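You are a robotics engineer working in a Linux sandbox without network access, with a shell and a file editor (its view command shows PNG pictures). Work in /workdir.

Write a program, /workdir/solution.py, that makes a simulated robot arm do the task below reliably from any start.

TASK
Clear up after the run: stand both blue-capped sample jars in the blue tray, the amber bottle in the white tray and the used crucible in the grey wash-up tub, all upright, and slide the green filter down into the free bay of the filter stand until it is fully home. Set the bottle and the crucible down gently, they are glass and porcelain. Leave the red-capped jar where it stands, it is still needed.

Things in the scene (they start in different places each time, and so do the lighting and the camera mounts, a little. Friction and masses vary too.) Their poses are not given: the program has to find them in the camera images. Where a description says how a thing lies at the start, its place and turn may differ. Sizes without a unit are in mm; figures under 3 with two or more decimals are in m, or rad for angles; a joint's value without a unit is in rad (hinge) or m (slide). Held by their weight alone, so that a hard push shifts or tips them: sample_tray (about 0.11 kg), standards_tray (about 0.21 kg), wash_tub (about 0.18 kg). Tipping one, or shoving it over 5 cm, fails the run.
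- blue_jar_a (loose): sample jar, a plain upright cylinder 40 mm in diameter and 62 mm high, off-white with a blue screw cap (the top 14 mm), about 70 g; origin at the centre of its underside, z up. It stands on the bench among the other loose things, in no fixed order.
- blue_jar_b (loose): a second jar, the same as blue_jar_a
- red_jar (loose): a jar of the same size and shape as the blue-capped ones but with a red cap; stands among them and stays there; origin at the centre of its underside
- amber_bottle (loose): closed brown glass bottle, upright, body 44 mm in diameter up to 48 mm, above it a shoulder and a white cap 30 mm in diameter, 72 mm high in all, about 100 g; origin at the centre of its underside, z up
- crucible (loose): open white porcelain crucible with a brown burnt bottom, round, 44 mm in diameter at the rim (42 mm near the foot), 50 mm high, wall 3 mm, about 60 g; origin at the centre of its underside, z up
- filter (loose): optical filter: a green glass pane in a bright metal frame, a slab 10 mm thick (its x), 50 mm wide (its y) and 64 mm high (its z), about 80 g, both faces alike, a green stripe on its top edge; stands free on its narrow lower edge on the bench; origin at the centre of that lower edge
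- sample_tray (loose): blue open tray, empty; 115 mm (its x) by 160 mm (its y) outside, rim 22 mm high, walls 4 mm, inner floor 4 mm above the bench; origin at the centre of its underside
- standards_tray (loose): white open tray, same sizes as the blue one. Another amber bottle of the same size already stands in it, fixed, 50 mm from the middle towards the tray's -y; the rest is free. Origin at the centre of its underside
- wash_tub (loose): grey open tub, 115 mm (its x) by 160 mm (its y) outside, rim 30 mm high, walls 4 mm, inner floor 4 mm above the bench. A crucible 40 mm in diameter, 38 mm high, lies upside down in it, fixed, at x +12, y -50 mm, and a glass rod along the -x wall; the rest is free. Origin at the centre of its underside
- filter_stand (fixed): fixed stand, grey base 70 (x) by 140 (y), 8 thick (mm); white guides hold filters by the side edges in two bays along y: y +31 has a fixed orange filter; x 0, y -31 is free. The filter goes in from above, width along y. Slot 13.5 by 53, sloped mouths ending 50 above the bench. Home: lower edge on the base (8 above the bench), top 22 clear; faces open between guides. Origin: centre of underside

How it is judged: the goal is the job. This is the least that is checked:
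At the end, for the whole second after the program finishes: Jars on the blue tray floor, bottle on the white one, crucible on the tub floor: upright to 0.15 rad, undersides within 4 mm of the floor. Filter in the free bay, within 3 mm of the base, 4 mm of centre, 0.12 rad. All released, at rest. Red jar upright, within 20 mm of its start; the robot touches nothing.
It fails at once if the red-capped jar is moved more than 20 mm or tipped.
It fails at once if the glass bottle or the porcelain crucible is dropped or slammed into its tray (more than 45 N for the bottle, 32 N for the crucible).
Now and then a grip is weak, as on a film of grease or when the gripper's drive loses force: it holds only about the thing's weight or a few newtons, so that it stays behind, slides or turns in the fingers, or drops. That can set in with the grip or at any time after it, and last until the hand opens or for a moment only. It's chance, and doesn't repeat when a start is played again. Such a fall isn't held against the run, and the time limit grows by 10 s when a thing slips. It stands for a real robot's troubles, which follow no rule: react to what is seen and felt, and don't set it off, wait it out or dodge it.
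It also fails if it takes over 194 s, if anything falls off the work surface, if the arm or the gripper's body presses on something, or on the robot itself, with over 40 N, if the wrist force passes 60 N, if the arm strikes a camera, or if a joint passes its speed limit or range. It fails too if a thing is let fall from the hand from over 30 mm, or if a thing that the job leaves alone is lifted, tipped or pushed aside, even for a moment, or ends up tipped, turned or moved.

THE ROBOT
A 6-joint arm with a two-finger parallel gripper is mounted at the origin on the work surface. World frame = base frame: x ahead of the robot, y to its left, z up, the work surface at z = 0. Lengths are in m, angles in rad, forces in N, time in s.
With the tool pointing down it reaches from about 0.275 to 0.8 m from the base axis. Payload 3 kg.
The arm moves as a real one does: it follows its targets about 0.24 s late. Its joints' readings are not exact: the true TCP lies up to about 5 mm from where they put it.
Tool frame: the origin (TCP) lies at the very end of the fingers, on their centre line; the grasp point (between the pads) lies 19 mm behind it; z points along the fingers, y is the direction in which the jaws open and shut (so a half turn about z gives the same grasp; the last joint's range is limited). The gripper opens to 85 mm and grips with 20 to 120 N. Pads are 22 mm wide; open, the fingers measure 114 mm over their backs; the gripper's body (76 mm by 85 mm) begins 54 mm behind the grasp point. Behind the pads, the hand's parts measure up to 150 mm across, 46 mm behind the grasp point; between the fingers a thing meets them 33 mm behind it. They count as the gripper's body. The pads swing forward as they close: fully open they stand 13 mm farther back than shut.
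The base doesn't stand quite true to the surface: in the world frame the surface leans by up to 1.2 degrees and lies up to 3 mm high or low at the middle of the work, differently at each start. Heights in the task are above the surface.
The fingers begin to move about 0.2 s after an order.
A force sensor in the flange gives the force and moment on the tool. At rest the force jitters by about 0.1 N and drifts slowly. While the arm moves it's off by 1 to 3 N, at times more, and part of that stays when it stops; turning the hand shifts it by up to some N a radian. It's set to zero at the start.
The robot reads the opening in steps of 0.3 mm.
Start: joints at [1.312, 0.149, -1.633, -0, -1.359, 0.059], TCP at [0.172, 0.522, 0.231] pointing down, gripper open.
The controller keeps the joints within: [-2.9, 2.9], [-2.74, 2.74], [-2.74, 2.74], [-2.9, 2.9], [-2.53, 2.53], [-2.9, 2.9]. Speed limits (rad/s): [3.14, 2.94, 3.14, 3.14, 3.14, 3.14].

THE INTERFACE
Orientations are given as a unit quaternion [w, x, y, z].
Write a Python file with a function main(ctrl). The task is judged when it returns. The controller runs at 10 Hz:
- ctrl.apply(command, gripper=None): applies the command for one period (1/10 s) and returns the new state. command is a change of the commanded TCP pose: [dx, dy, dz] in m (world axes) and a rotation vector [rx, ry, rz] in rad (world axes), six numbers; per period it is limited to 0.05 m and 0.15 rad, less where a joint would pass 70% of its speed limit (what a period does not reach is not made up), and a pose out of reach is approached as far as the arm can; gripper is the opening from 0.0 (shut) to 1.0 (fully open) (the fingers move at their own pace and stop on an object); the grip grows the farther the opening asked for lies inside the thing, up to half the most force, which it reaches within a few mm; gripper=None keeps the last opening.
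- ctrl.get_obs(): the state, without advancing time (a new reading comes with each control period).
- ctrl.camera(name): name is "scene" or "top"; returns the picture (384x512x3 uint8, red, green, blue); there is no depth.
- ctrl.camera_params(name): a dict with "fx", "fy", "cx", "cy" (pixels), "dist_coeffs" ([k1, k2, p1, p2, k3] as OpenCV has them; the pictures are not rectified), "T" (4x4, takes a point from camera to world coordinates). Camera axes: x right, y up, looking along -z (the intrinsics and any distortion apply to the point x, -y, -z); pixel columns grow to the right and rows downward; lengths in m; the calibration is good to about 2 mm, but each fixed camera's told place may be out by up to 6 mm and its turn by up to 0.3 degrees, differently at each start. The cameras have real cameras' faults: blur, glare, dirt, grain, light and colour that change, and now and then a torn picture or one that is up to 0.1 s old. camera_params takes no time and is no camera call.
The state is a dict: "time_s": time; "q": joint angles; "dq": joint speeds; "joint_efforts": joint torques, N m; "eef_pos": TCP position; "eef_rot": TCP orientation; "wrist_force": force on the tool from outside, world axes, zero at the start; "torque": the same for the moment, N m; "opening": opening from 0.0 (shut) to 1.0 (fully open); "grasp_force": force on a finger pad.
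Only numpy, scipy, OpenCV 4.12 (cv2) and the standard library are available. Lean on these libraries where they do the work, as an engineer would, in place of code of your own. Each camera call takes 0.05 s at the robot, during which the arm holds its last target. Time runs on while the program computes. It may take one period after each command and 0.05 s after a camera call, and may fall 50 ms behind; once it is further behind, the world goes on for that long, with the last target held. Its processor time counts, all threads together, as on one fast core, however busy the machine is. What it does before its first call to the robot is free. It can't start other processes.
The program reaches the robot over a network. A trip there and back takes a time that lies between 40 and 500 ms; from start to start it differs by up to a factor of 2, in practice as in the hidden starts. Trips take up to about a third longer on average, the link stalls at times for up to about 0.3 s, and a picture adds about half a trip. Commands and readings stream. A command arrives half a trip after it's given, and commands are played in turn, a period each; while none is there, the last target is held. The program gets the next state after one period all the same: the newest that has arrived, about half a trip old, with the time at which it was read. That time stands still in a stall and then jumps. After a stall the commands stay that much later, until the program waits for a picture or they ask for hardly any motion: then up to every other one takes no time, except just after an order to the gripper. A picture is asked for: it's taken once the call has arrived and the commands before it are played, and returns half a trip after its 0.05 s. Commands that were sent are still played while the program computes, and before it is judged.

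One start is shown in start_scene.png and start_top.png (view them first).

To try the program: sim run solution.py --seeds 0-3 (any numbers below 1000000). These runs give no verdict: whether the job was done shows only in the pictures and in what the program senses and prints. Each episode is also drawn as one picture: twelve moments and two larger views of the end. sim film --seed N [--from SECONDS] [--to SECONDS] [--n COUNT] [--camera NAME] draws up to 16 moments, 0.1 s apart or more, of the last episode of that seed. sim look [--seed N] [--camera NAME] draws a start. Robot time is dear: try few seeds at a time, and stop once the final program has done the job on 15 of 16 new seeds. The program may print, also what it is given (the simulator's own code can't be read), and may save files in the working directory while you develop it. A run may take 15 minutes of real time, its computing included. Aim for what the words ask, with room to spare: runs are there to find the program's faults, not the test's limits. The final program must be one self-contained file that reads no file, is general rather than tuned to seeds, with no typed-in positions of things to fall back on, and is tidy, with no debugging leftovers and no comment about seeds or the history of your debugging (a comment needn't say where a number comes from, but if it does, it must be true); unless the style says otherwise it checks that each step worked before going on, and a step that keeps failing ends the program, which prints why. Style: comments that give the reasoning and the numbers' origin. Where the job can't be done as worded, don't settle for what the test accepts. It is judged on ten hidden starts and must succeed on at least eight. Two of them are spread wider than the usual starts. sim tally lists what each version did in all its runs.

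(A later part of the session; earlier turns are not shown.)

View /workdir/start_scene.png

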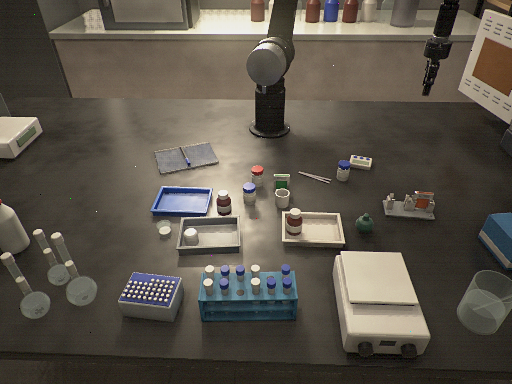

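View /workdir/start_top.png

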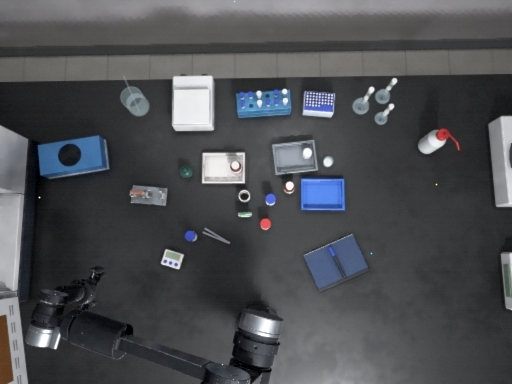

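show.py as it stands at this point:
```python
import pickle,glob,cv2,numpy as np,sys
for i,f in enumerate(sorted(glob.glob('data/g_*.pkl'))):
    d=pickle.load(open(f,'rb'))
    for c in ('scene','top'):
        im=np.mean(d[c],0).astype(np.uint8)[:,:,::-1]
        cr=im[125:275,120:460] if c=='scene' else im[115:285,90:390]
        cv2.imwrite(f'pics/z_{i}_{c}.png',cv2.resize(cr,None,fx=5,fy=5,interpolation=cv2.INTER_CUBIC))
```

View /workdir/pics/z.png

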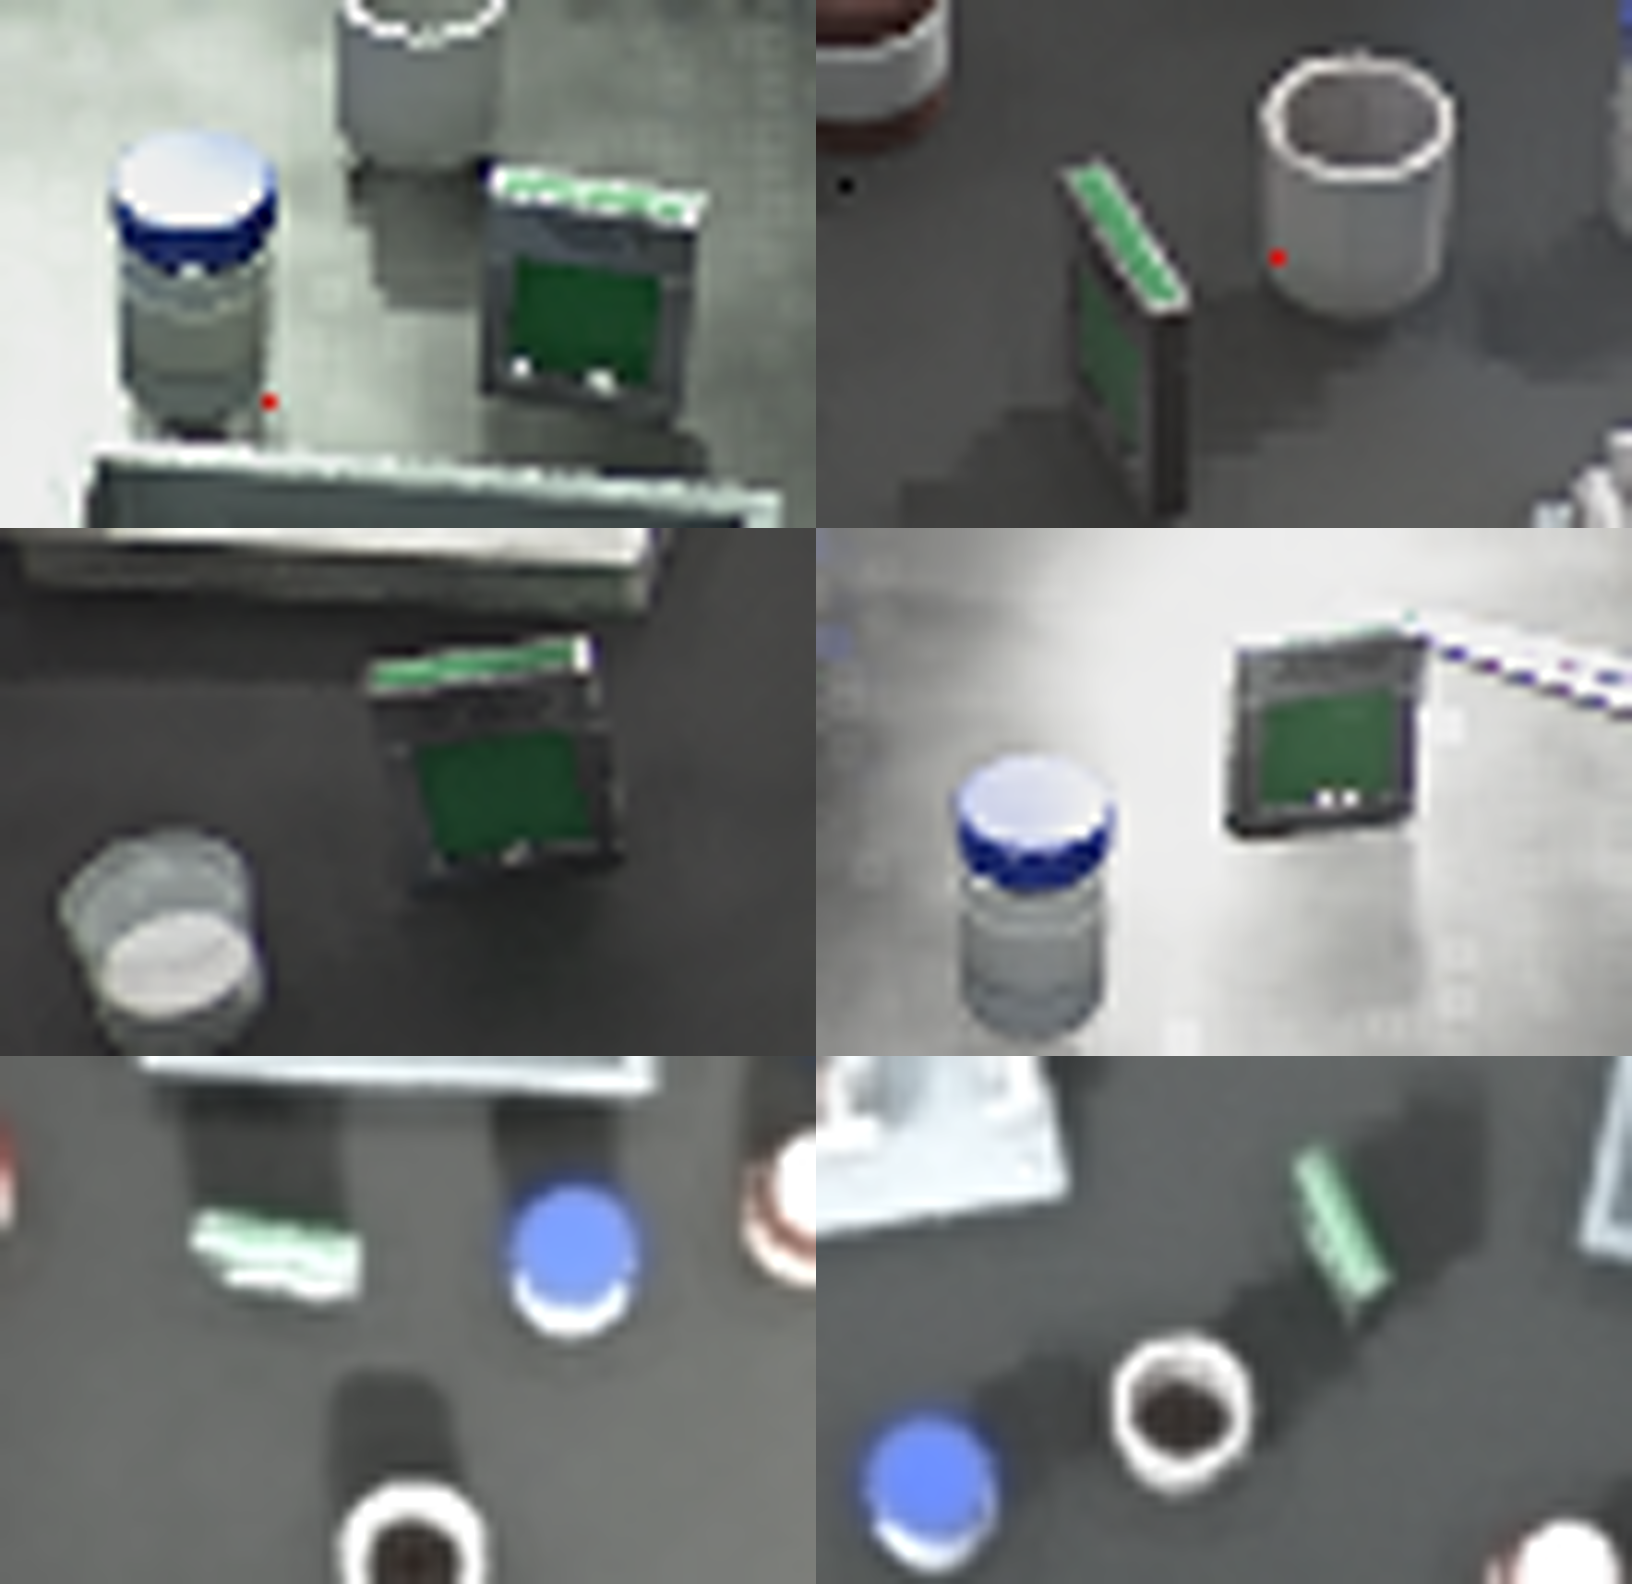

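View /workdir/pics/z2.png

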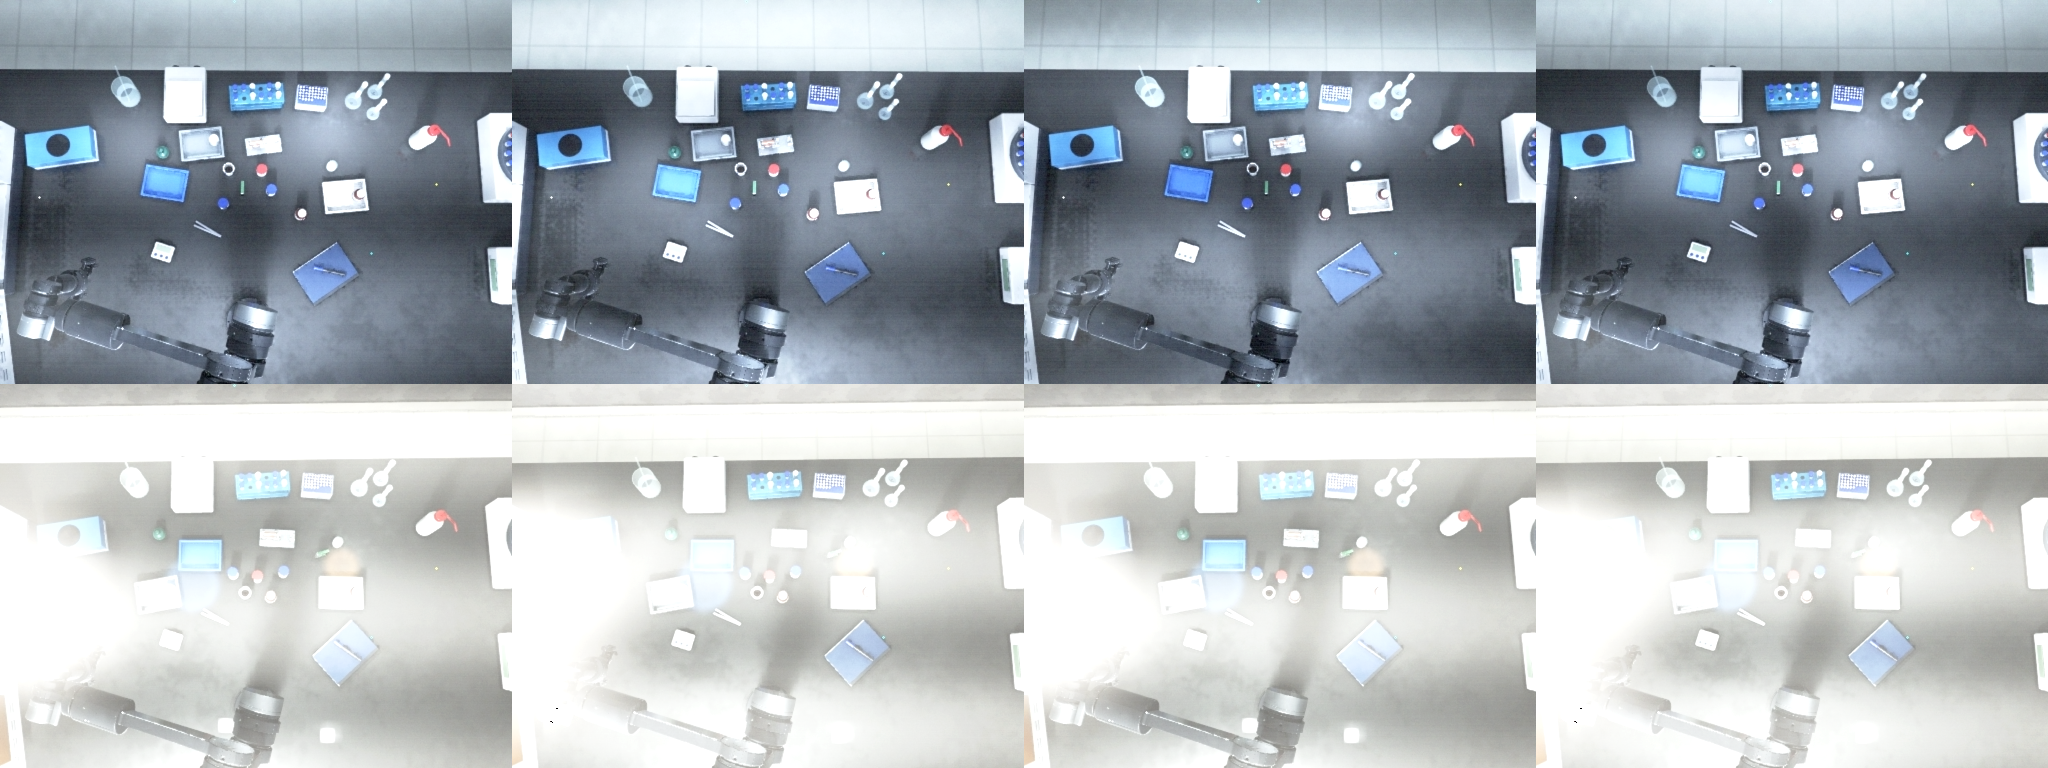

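```bash
cd /workdir; mkdir -p src; cat > src/a_models.py <<'E'
from dataclasses import dataclass

import cv2
import numpy as np
from scipy.optimize import least_squares
from scipy.spatial.transform import Rotation

MM = 0.001
UP = np.array([0.0, 0.0, 1.0])


class Failure(Exception):
    """A step that cannot be completed; the message says why."""


def turn(axis, angle):
    return Rotation.from_rotvec(np.asarray(axis, float) * angle).as_matrix()


def heading(angle):
    return np.array([np.cos(angle), np.sin(angle), 0.0])


def wrap(angle, period=2 * np.pi):
    return (angle + period / 2) % period - period / 2


# ------------------------------------------------------------------ shapes
# Main sizes (mm) are the task's. Labels, panes, guides, the two ornaments on
# the bench and all colours (RGB, 0..1) were read off enlarged camera pictures.

WHITE, PALE, GREY, DARK = (.9, .9, .9), (.65, .65, .63), (.45, .46, .47), (.12, .12, .12)
BROWN = (.4, .2, .17)


class Shape:
    """Coloured quadrilaterals. Faces of one patch are taken to look alike."""

    def __init__(self):
        self.quads, self.anchors, self.layers, self.patches, self.colours = [], [], [], [], []

    def patch(self, colour):
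        self.colours.append(colour)
        return len(self.colours) - 1

    def quad(self, corners, patch, layer=1, anchor=None):
        """Corners run anticlockwise seen from outside. Faces are painted layer
        by layer, and within a layer from the farthest anchor to the nearest."""
        self.quads.append(np.asarray(corners, float))
        self.anchors.append(np.mean(corners, 0) if anchor is None else anchor)
        self.layers.append(layer)
        self.patches.append(patch)

    def paints(self, top, side):
        """Patches for a box's -x, +x, -y, +y, -z and +z faces."""
        return [self.patch(side) for _ in range(5)] + [self.patch(top)]

    def box(self, xs, ys, zs, patches, layer=1, anchor=None):
        spans = np.sort([xs, ys, zs])
        anchor = spans.mean(1) if anchor is None else anchor
        for face, patch in enumerate(patches):
            if patch is None:
                continue
            k, high = divmod(face, 2)
            i, j = (k + 1) % 3, (k + 2) % 3
            corners = np.zeros((4, 3))
            corners[:, k] = spans[k, high]
            corners[:, i] = spans[i, [0, 1, 1, 0]]
            corners[:, j] = spans[j, [0, 0, 1, 1]]
            self.quad(corners if high else corners[::-1], patch, layer, anchor)

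    def lathe(self, start, steps, at=(0, 0, 0)):
        """A round body: from (radius, z) through (radius, z, colour) steps."""
        ring = np.array([heading(a) for a in np.linspace(0, 2 * np.pi, 21)])
        r0, z0 = start
        for r1, z1, colour in steps:
            low, high = ring * r0 + UP * z0 + at, ring * r1 + UP * z1 + at
            patch = self.patch(colour)
            for i in range(20):
                self.quad([low[i], low[i + 1], high[i + 1], high[i]], patch)
            r0, z0 = r1, z1
        return self

    def done(self):
        self.quads, self.anchors = np.array(self.quads) * MM, np.array(self.anchors) * MM
        self.layers, self.patches = np.array(self.layers), np.array(self.patches)
        self.colours = np.array(self.colours, np.float32)
        self.normals = np.cross(self.quads[:, 2] - self.quads[:, 0], self.quads[:, 3] - self.quads[:, 1])
        self.points = np.unique(self.quads.reshape(-1, 3), axis=0)
        self.height = self.points[:, 2].max()
        return self


def jar_shape(cap):
    side = tuple(0.7 * c for c in cap)
    return Shape().lathe((0, 0), [(20, 0, PALE), (20, 48, PALE), (20, 62, side), (0, 62, cap)]).done()


def add_bottle(shape, at=(0, 0, 0)):
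    return shape.lathe((0, 0), [(22, 0, BROWN), (22, 10, BROWN), (22, 34, PALE), (22, 48, BROWN),
                                (14, 58, (.55, .33, .3)), (15, 58, PALE), (15, 72, PALE), (0, 72, WHITE)], at)


def crucible_shape():
    return Shape().lathe((0, 0), [(20, 0, PALE), (22, 50, PALE), (19, 50, WHITE),
                                  (18, 5, (.55, .54, .52)), (0, 5, (.2, .15, .12))]).done()


def add_filter(shape, pane, stripe, at=(0, 0, 0)):
    x, y, z = at
    anchor = np.array([x, y, z + 32])

    def slab(half_x, half_y, z0, z1, patches):
        shape.box((x - half_x, x + half_x), (y - half_y, y + half_y), (z + z0, z + z1), patches, anchor=anchor)

    slab(5, 25, 0, 64, shape.paints(WHITE, (.4, .4, .4)))
    slab(5, 19, 7, 46, [shape.patch(pane)] * 2)
    slab(3.5, 22, 0, 64, [None] * 5 + [shape.patch(stripe)])
    return shape


def tray_shape(rim, colour):
    shape, colour = Shape(), np.array(colour)
    shape.box((-53.5, 53.5), (-76, 76), (0, 4), [None] * 5 + [shape.patch(colour)], layer=0)
    lip = shape.patch(np.minimum(1.1 * colour + 0.08, 1))
    for s in (-1, 1):
        # The wall towards +x is the one that can hide the contents from the scene camera.
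        shape.box((s * 53.5, s * 57.5), (-80, 80), (0, rim),
                  shape.paints(colour, .72 * colour)[:5] + [lip], layer=1 + s)
        shape.box((-53.5, 53.5), (s * 76, s * 80), (0, rim),
                  [None, None] + shape.paints(colour, .72 * colour)[:3] + [lip], layer=0.5)
    return shape


def stand_shape():
    shape = Shape()
    shape.box((-35, 35), (-70, 70), (0, 8), shape.paints((.66, .68, .7), (.3, .3, .3)), layer=0)
    guide = shape.paints(WHITE, (.5, .5, .48))
    for y0, y1 in ((-62, -47), (-15, 15), (47, 62)):
        shape.box((-11, -7), (y0, y1), (8, 42), guide, layer=0.5)
        shape.box((-14, -10), (y0, y1), (42, 50), guide, layer=0.5)
        shape.box((7, 11), (y0, y1), (8, 42), guide, layer=2)
        shape.box((10, 14), (y0, y1), (42, 50), guide, layer=2)
    for y0, y1 in ((-63, -58), (-3, 3), (58, 63)):
        shape.box((-10, 10), (y0, y1), (8, 49), guide)
    return add_filter(shape, (.45, .22, .12), (.95, .55, .35), (0, 31, 8)).done()


def bulb_shape():
    green = (.17, .33, .27)
    return Shape().lathe((0, 0), [(14, 4, green), (22, 20, green), (16, 36, green), (7, 43, green),
                                  (5, 60, green), (0, 60, green)]).done()


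def beaker_shape():
    shape = Shape().lathe((0, 0), [(18, 0, GREY), (19, 14, GREY), (0, 14, WHITE)])
    return shape.lathe((20, 40), [(19, 14, (.58, .62, .62))]).done()


SHAPES = {
    "blue jar": jar_shape((.25, .35, .85)),
    "red jar": jar_shape((.85, .25, .25)),
    "bottle": add_bottle(Shape()).done(),
    "crucible": crucible_shape(),
    "filter": add_filter(Shape(), (.13, .36, .18), (.4, .78, .5)).done(),
    "blue tray": tray_shape(22, (.22, .42, .85)).done(),
    "white tray": add_bottle(tray_shape(22, (.88, .88, .85)), (0, -50, 4)).done(),
    "tub": tray_shape(30, (.5, .52, .54)).lathe((20, 4), [(17, 42, PALE), (0, 42, WHITE)], (12, -50, 0)).done(),
    "stand": stand_shape(),
    "bulb": bulb_shape(),
    "beaker": beaker_shape(),
}


@dataclass
class Body:
    """A shape somewhere in the world."""
    shape: Shape
    pos: np.ndarray
    rot: np.ndarray

    def world(self, points):
        return points @ self.rot.T + self.pos

    @property
    def centre(self):
        return self.world(UP * self.shape.height / 2)


E
cat > src/b_vision.py <<'E'
# ------------------------------------------------------------------ vision

class Camera:
    def __init__(self, params):
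        self.matrix = np.array([[params["fx"], 0, params["cx"]], [0, params["fy"], params["cy"]], [0, 0, 1]])
        self.distortion = np.asarray(params["dist_coeffs"], float)
        told = np.asarray(params["T"], float)
        self.told_rot, self.told_eye = told[:3, :3] * [1, -1, -1], told[:3, 3]
        self.correct(np.zeros(6))

    def correct(self, error):
        self.eye = self.told_eye + error[:3]
        self.rot = cv2.Rodrigues(error[3:])[0] @ self.told_rot

    def project(self, points):
        """World points to pixels of the undistorted picture."""
        local = (points - self.eye) @ self.rot @ self.matrix.T
        return local[..., :2] / local[..., 2:]

    def develop(self, frames):
        """One clean picture from several. The median drops torn frames; stuck
        pixels are replaced; the neutral grey bench sets the white balance."""
        stack = np.sort(np.array(frames), axis=0)
        trim = (len(frames) + 1) // 4
        image = stack[trim:len(frames) - trim].mean(0, dtype=np.float32) / 255
        ring = np.ones((3, 3), np.uint8)
        ring[1, 1] = 0
        image = np.clip(image, cv2.erode(image, ring) - 0.1, cv2.dilate(image, ring) + 0.1)
        if self.distortion.any():
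            image = cv2.undistort(image, self.matrix, self.distortion)
        middle = image[100:290:2, 100:410:2].reshape(-1, 3)
        image *= np.median(middle.mean(1)) / np.maximum(np.median(middle, 0), 0.01)
        return image / max(np.percentile(middle.mean(1), 99.5), 0.05) * 0.92


def paint(bodies, eye, project, size, fine):
    """Patch numbers (0: background, then body after body) on a canvas `fine`
    times finer than the `size` pixels that `project` maps to."""
    canvas = np.zeros((size[1] * fine, size[0] * fine), np.uint8)
    first = np.cumsum([1] + [len(b.shape.colours) for b in bodies])
    # Things stand in the trays, so those go first; the rest from far to near.
    order = sorted(range(len(bodies)), key=lambda i: (bodies[i].shape.layers.min() > 0,
                                                      -np.linalg.norm(bodies[i].centre - eye)))
    for i in order:
        shape, local_eye = bodies[i].shape, (eye - bodies[i].pos) @ bodies[i].rot
        seen = np.flatnonzero(np.einsum("ij,ij->i", shape.normals, local_eye - shape.quads[:, 0]) > 0)
        seen = seen[np.lexsort((-np.linalg.norm(shape.anchors[seen] - local_eye, axis=1), shape.layers[seen]))]
        corners = np.round(((project(bodies[i].world(shape.quads[seen])) + 0.5) * fine - 0.5) * 16).astype(np.int32)
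        for polygon, patch in zip(corners, (shape.patches[seen] + first[i]).tolist()):
            cv2.fillConvexPoly(canvas, polygon, patch, cv2.LINE_8, 4)
    return canvas


def coverage(canvas, fine, count):
    """Each patch's share of each pixel, with the lens's blur: (rows, columns, count)."""
    rows, cols = canvas.shape[0] // fine, canvas.shape[1] // fine
    pixel = (np.arange(rows * fine) // fine)[:, None] * cols + np.arange(cols * fine) // fine
    share = np.bincount((pixel * count + canvas).ravel(), minlength=rows * cols * count)
    return cv2.GaussianBlur(share.reshape(rows, cols, count).astype(np.float32) / fine ** 2, (5, 5), 0.6)


# Brightness and two colour differences; colour counts more, as glare and shadow leave its sign alone.
OPPONENT = np.array([[1 / 3, 1 / 3, 1 / 3], [1.4, -1.4, 0], [-0.7, -0.7, 1.4]], np.float32)
CELL = 3 * MM


def match_map(camera, image, body, corner, cells, tile):
    """How well the picture matches `body` moved to each cell of a level grid
    (normalised correlation). The picture is rectified to the body's middle
    height, where its look changes slowly enough for one template per tile."""
    level = body.centre[2]
    pad = 48
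    plane = np.array([[CELL, 0, corner[0] - pad * CELL], [0, CELL, corner[1] - pad * CELL], [0, 0, level]])
    homography = camera.matrix @ camera.rot.T @ (plane - np.outer(camera.eye, UP))
    flat = cv2.warpPerspective(image, homography, (cells[0] + 2 * pad, cells[1] + 2 * pad),
                               flags=cv2.INTER_LINEAR | cv2.WARP_INVERSE_MAP, borderMode=cv2.BORDER_REPLICATE)
    flat = cv2.transform(cv2.GaussianBlur(flat, (5, 5), 0.7), OPPONENT)
    planes, energy = cv2.split(flat), np.square(flat).sum(2)
    palette = np.vstack([np.zeros((1, 4)), np.c_[body.shape.colours @ OPPONENT.T, np.ones(len(body.shape.colours))]])
    palette = palette.astype(np.float32)
    scores = np.zeros(cells[::-1], np.float32)
    for i0 in range(0, cells[0], tile):
        for j0 in range(0, cells[1], tile):
            i1, j1 = min(i0 + tile, cells[0]), min(j0 + tile, cells[1])
            spot = np.array([*(corner + CELL * np.array([i0 + i1, j0 + j1]) / 2), level])
            moved = Body(body.shape, body.pos + spot - body.centre, body.rot)

            def to_cells(points):
                rays = points - camera.eye
                return (camera.eye + rays * (level - camera.eye[2]) / rays[..., 2:] - spot)[..., :2] / CELL

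            half = np.ceil(np.abs(to_cells(moved.world(body.shape.points))).max(0)).astype(int) + 3
            half = np.minimum(half, pad)
            size = tuple(2 * half + 1)
            canvas = paint([moved], camera.eye, lambda p: to_cells(p) + half, size, 3)
            drawn = cv2.GaussianBlur(cv2.resize(palette[canvas], size, interpolation=cv2.INTER_AREA), (5, 5), 1.0)
            mask = cv2.dilate((drawn[..., 3] > 0.5).astype(np.float32),
                              cv2.getStructuringElement(cv2.MORPH_ELLIPSE, (7, 7)))
            area = mask.sum()
            window = np.s_[j0 + pad - half[1]:j1 + pad + half[1], i0 + pad - half[0]:i1 + pad + half[0]]

            def slide(source, kernel):
                return cv2.matchTemplate(source[window], kernel, cv2.TM_CCORR)

            drawn = (drawn - np.tensordot(mask, drawn, 2) / area) * mask[..., None]
            # The added 0.04 (per pixel, of full brightness) keeps the grain of bare bench from matching.
            spread = slide(energy, mask) - sum(slide(p, mask) ** 2 for p in planes) / area + area * 0.04 ** 2
            own, outline = slide(flat, drawn[..., :3].copy()), slide(planes[0], drawn[..., 3].copy())
            for bench in (0.25, 0.55, 0.9):  # from plain bench to full glare
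                norm = np.square(drawn[..., 0] - bench * drawn[..., 3]).sum() + np.square(drawn[..., 1:3]).sum()
                scores[j0:j1, i0:i1] = np.maximum(scores[j0:j1, i0:i1],
                                                  (own - bench * outline) / np.sqrt(norm * np.maximum(spread, 1e-3)))
    return scores


@dataclass
class Sighting:
    """Where one camera shows a body's centre, and how it is turned."""
    pixel: np.ndarray
    sigma: float
    angle: float
    angle_sigma: float
    quality: float


def refine(camera, image, body, others=(), axis=None, steps=6):
    """Slide the drawn body over the picture (and turn it about `axis`) until
    it fits. Every patch's colour is solved for, so lighting hardly matters;
    known neighbours are drawn too, and shadows and glints are down-weighted."""
    fine = 5
    outline = camera.project(body.world(body.shape.points))
    low = np.maximum(np.floor(outline.min(0)).astype(int) - 6, 0)
    high = np.minimum(np.ceil(outline.max(0)).astype(int) + 7, image.shape[1::-1])
    size = tuple(high - low)
    if min(size) < 8:
        return Sighting(camera.project(body.centre), 1e3, 0.0, 1e3, 0.0)
    near = []
    for other in others:
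        box = camera.project(other.world(other.shape.points))
        if (box.max(0) > low).all() and (box.min(0) < high).all():
            near.append(other)
    colours = np.vstack([[GREY]] + [b.shape.colours for b in [body] + near])
    own = np.s_[1:1 + len(body.shape.colours)]
    seen = cv2.GaussianBlur(image[low[1]:high[1], low[0]:high[0]], (3, 3), 0.4).reshape(-1, 3) @ OPPONENT.T
    ramp = np.dstack(np.meshgrid(np.linspace(-1, 1, size[0]), np.linspace(-1, 1, size[1])))
    across = camera.rot[:, :2] * (body.centre - camera.eye) @ np.zeros((2, 2)) if False else None
    depth = (body.centre - camera.eye) @ camera.rot[:, 2]
    per_pixel = camera.rot[:, :2] * depth / camera.matrix[0, 0]

    def draw(state):
        rot = body.rot if axis is None else turn(axis, state[2]) @ body.rot
        pos = body.centre + per_pixel @ state[:2] - rot[:, 2] * body.shape.height / 2
        canvas = paint([Body(body.shape, pos, rot)] + near, camera.eye, lambda p: camera.project(p) - low, size, fine)
        share = coverage(canvas, fine, len(colours))
        return np.dstack([share, share[..., :1] * ramp]).reshape(-1, len(colours) + 2)

    state = np.zeros(2 if axis is None else 3)
    nudges = np.diag([0.4, 0.4, 0.05][:len(state)])
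    nominal = np.vstack([colours @ OPPONENT.T, np.zeros((2, 3))])
    trust = np.ones(len(seen))
    for _ in range(steps):
        basis = draw(state)
        inside = basis[:, own].sum(1)
        region = cv2.dilate((inside > 0.3).astype(np.uint8).reshape(size[::-1]), np.ones((5, 5), np.uint8)).ravel()
        if region.sum() < 20:
            return Sighting(camera.project(body.centre), 1e3, 0.0, 1e3, 0.0)
        for _ in range(2):
            weighted = basis * (trust * region)[:, None]
            # A weak pull towards the usual colours settles patches that are barely in view.
            inverse = np.linalg.inv(weighted.T @ basis + 0.2 * np.eye(basis.shape[1]))
            fitted = inverse @ (weighted.T @ seen + 0.2 * nominal)
            residual = seen - basis @ fitted
            error = np.linalg.norm(residual, axis=1)
            scale = 2.0 * np.median(error[region > 0]) + 0.02
            trust = 1 / (1 + (error / scale) ** 2)
        slopes = np.array([(draw(state + n) - draw(state - n)) @ fitted / (2 * n.sum()) for n in nudges])
        slopes -= basis @ (inverse @ (weighted.T @ slopes))
        weight = (trust * region)[:, None]
        normal = np.einsum("aij,bij->ab", slopes * weight, slopes) + 1e-4 * np.eye(len(state))
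        step = 1.5 * np.linalg.solve(normal, np.einsum("aij,ij->a", slopes * weight, residual))
        state += np.clip(step, -2.5 * nudges.sum(0), 2.5 * nudges.sum(0))
        if (np.abs(step) < 0.1 * nudges.sum(0)).all():
            break
    sigma = scale * np.sqrt(np.diag(np.linalg.inv(normal)))
    values = seen[region > 0]
    quality = 1 - np.square(residual[region > 0]).sum() / (np.square(values - values.mean(0)).sum() + 1e-6)
    return Sighting(camera.project(body.centre + per_pixel @ state[:2]), float(np.hypot(sigma[:2].max(), 0.2)),
                    *((0.0, 1e3) if axis is None else (state[2], float(np.hypot(sigma[2], 0.008)))), quality)


E
sed -i '/if False else None/d' src/b_vision.py
cat > t_det.py <<'E'
import pickle,glob,sys,time
exec(open('src/a_models.py').read()+open('src/b_vision.py').read())
cv2.setNumThreads(1)
fs=sorted(glob.glob('data/g_*.pkl'))
corner=np.array([.25,-.5]);cells=(186,334)
def run(i):
    d=pickle.load(open(fs[i],'rb'))
    cams={c:Camera(d[c+'_p']) for c in('scene','top')}
    ims={c:cams[c].develop(d[c]) for c in cams}
    out={};t=time.process_time();s=f'{i}: '
    for name,sh in SHAPES.items():
        big='tray' in name or name in('tub','stand')
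        yaws=np.arange(-2,3)*.12 if big else np.arange(8)*np.pi/8 if name=='filter' else [0]
        M=np.array([[cv2.dilate(match_map(cams[c],ims[c],Body(sh,np.zeros(3),turn(UP,y)),corner,cells,(94 if big else 62)*(1 if c=='scene' else 2)),np.ones((7,5) [::-1])) for c in cams] for y in yaws])
        S=M.mean(1);B=S.max(0);r=[]
        for k in range(3):
            j,ii=np.unravel_index(cv2.GaussianBlur(B,(5,5),1).argmax(),B.shape);y=S[:,j,ii].argmax()
            r.append((corner+CELL*np.array([ii,j]),yaws[y],B[j,ii],M[y,:,j,ii]));cv2.circle(B,(int(ii),int(j)),20 if big else 10,0,-1)
        out[name]=r;s+=name[:6]+' '+'/'.join('%.2f'%x[2] for x in r[:3 if name in('blue jar','bottle') else 2])+' '
    print(s,round(time.process_time()-t,1),flush=True)
    im=cv2.resize(np.clip(ims['top']*255,0,255).astype(np.uint8)[:,:,::-1],None,fx=2,fy=2)
    for n,r in out.items():
        for x in r[:2 if n in('blue jar','bottle') else 1]:
            p=(cams['top'].project(np.array([*x[0],.04]))*2).astype(int);cv2.circle(im,tuple(p),3,(0,255,255),-1);cv2.putText(im,n,(p[0]-15,p[1]-8),0,.45,(255,0,255),1)
    return im[210:530,180:820]
from multiprocessing import Pool
L=Pool(4).map(run,range(len(fs)))
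for k in range(2): cv2.imwrite(f'pics/d{k}.png',np.vstack([np.hstack(L[k*12+r*3:k*12+r*3+3]) for r in range(4)]))
E
OMP_NUM_THREADS=1 python3 t_det.py | sort -n
```

```text
0: blue j 0.87/0.87/0.40 red ja 0.92/0.46 bottle 0.82/0.55/0.47 crucib 0.78/0.51 filter 0.65/0.46 blue t 0.76/0.28 white  0.75/0.48 tub 0.73/0.59 stand 0.80/0.43 bulb 0.47/0.47 beaker 0.94/0.74  2.0
1: blue j 0.85/0.65/0.52 red ja 0.82/0.43 bottle 0.80/0.63/0.53 crucib 0.83/0.49 filter 0.55/0.53 blue t 0.72/0.32 white  0.76/0.36 tub 0.58/0.54 stand 0.67/0.40 bulb 0.49/0.49 beaker 0.90/0.62  1.9
2: blue j 0.79/0.72/0.35 red ja 0.88/0.50 bottle 0.84/0.72/0.52 crucib 0.68/0.54 filter 0.72/0.48 blue t 0.73/0.35 white  0.70/0.44 tub 0.72/0.52 stand 0.74/0.40 bulb 0.51/0.50 beaker 0.93/0.77  2.0
3: blue j 0.77/0.76/0.42 red ja 0.77/0.48 bottle 0.82/0.63/0.50 crucib 0.79/0.53 filter 0.71/0.48 blue t 0.69/0.33 white  0.73/0.46 tub 0.67/0.49 stand 0.77/0.43 bulb 0.50/0.46 beaker 0.91/0.71  1.9
4: blue j 0.83/0.76/0.38 red ja 0.87/0.57 bottle 0.82/0.57/0.53 crucib 0.75/0.54 filter 0.70/0.63 blue t 0.46/0.25 white  0.78/0.47 tub 0.72/0.54 stand 0.73/0.41 bulb 0.65/0.43 beaker 0.91/0.63  2.0
5: blue j 0.71/0.65/0.39 red ja 0.80/0.49 bottle 0.80/0.60/0.57 crucib 0.59/0.53 filter 0.75/0.48 blue t 0.71/0.29 white  0.76/0.43 tub 0.73/0.54 stand 0.73/0.41 bulb 0.51/0.47 beaker 0.95/0.70  2.0
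6: blue j 0.89/0.72/0.40 red ja 0.88/0.38 bottle 0.83/0.67/0.58 crucib 0.64/0.57 filter 0.66/0.47 blue t 0.53/0.28 white  0.70/0.42 tub 0.71/0.54 stand 0.70/0.43 bulb 0.44/0.43 beaker 0.73/0.73  2.1
7: blue j 0.73/0.66/0.48 red ja 0.82/0.46 bottle 0.77/0.62/0.50 crucib 0.62/0.54 filter 0.77/0.48 blue t 0.78/0.33 white  0.75/0.45 tub 0.65/0.52 stand 0.73/0.42 bulb 0.48/0.44 beaker 0.91/0.70  2.0
8: blue j 0.85/0.70/0.38 red ja 0.90/0.48 bottle 0.85/0.71/0.50 crucib 0.54/0.54 filter 0.79/0.47 blue t 0.75/0.29 white  0.69/0.45 tub 0.69/0.51 stand 0.79/0.40 bulb 0.49/0.46 beaker 0.90/0.76  2.0
9: blue j 0.74/0.54/0.42 red ja 0.74/0.47 bottle 0.73/0.67/0.46 crucib 0.65/0.57 filter 0.64/0.50 blue t 0.33/0.30 white  0.68/0.50 tub 0.65/0.52 stand 0.81/0.40 bulb 0.57/0.52 beaker 0.87/0.66  2.1
10: blue j 0.67/0.58/0.47 red ja 0.83/0.43 bottle 0.81/0.68/0.52 crucib 0.57/0.56 filter 0.61/0.51 blue t 0.71/0.33 white  0.78/0.45 tub 0.74/0.53 stand 0.69/0.41 bulb 0.49/0.48 beaker 0.93/0.76  2.0
11: blue j 0.78/0.47/0.40 red ja 0.64/0.38 bottle 0.68/0.47/0.43 crucib 0.51/0.49 filter 0.63/0.40 blue t 0.39/0.34 white  0.59/0.48 tub 0.50/0.49 stand 0.73/0.41 bulb 0.49/0.47 beaker 0.81/0.56  2.0
12: blue j 0.87/0.85/0.40 red ja 0.90/0.46 bottle 0.84/0.73/0.51 crucib 0.75/0.54 filter 0.66/0.47 blue t 0.79/0.29 white  0.74/0.45 tub 0.73/0.62 stand 0.77/0.45 bulb 0.46/0.44 beaker 0.94/0.69  1.9
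13: blue j 0.87/0.79/0.39 red ja 0.91/0.49 bottle 0.86/0.65/0.51 crucib 0.78/0.53 filter 0.68/0.54 blue t 0.68/0.27 white  0.77/0.43 tub 0.81/0.48 stand 0.69/0.44 bulb 0.58/0.45 beaker 0.95/0.65  2.1
14: blue j 0.90/0.88/0.45 red ja 0.86/0.50 bottle 0.80/0.62/0.59 crucib 0.76/0.53 filter 0.75/0.59 blue t 0.72/0.40 white  0.81/0.49 tub 0.73/0.56 stand 0.71/0.43 bulb 0.57/0.41 beaker 0.93/0.77  2.0
15: blue j 0.87/0.79/0.41 red ja 0.89/0.55 bottle 0.78/0.54/0.50 crucib 0.64/0.47 filter 0.72/0.56 blue t 0.81/0.31 white  0.80/0.44 tub 0.71/0.54 stand 0.69/0.44 bulb 0.65/0.49 beaker 0.93/0.70  2.0
16: blue j 0.88/0.86/0.45 red ja 0.89/0.43 bottle 0.76/0.64/0.43 crucib 0.58/0.44 filter 0.72/0.40 blue t 0.76/0.33 white  0.81/0.50 tub 0.63/0.55 stand 0.67/0.40 bulb 0.48/0.39 beaker 0.93/0.65  2.1
17: blue j 0.62/0.61/0.51 red ja 0.89/0.44 bottle 0.83/0.75/0.51 crucib 0.80/0.58 filter 0.73/0.49 blue t 0.58/0.25 white  0.69/0.47 tub 0.67/0.53 stand 0.61/0.45 bulb 0.50/0.47 beaker 0.82/0.73  2.1
18: blue j 0.58/0.58/0.33 red ja 0.72/0.43 bottle 0.71/0.56/0.48 crucib 0.69/0.60 filter 0.61/0.56 blue t 0.47/0.34 white  0.75/0.47 tub 0.61/0.52 stand 0.60/0.40 bulb 0.56/0.52 beaker 0.87/0.62  2.1
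19: blue j 0.80/0.59/0.50 red ja 0.87/0.46 bottle 0.77/0.61/0.58 crucib 0.61/0.56 filter 0.69/0.54 blue t 0.72/0.31 white  0.71/0.39 tub 0.66/0.52 stand 0.72/0.42 bulb 0.48/0.46 beaker 0.90/0.66  2.0
20: blue j 0.70/0.67/0.47 red ja 0.85/0.58 bottle 0.81/0.64/0.54 crucib 0.71/0.50 filter 0.65/0.49 blue t 0.83/0.34 white  0.72/0.40 tub 0.69/0.51 stand 0.73/0.39 bulb 0.52/0.50 beaker 0.95/0.72  2.1
21: blue j 0.75/0.70/0.40 red ja 0.68/0.48 bottle 0.79/0.62/0.55 crucib 0.58/0.52 filter 0.75/0.47 blue t 0.63/0.28 white  0.73/0.40 tub 0.53/0.51 stand 0.74/0.40 bulb 0.48/0.47 beaker 0.85/0.74  2.0
22: blue j 0.89/0.85/0.45 red ja 0.91/0.45 bottle 0.79/0.58/0.49 crucib 0.65/0.52 filter 0.73/0.50 blue t 0.47/0.24 white  0.76/0.43 tub 0.61/0.54 stand 0.70/0.44 bulb 0.54/0.49 beaker 0.67/0.63  2.1
23: blue j 0.90/0.64/0.35 red ja 0.87/0.57 bottle 0.82/0.64/0.55 crucib 0.64/0.52 filter 0.63/0.48 blue t 0.60/0.26 white  0.74/0.43 tub 0.65/0.53 stand 0.78/0.46 bulb 0.56/0.52 beaker 0.93/0.71  2.0
```

View /workdir/pics/d0.png

View /workdir/pics/d1.png

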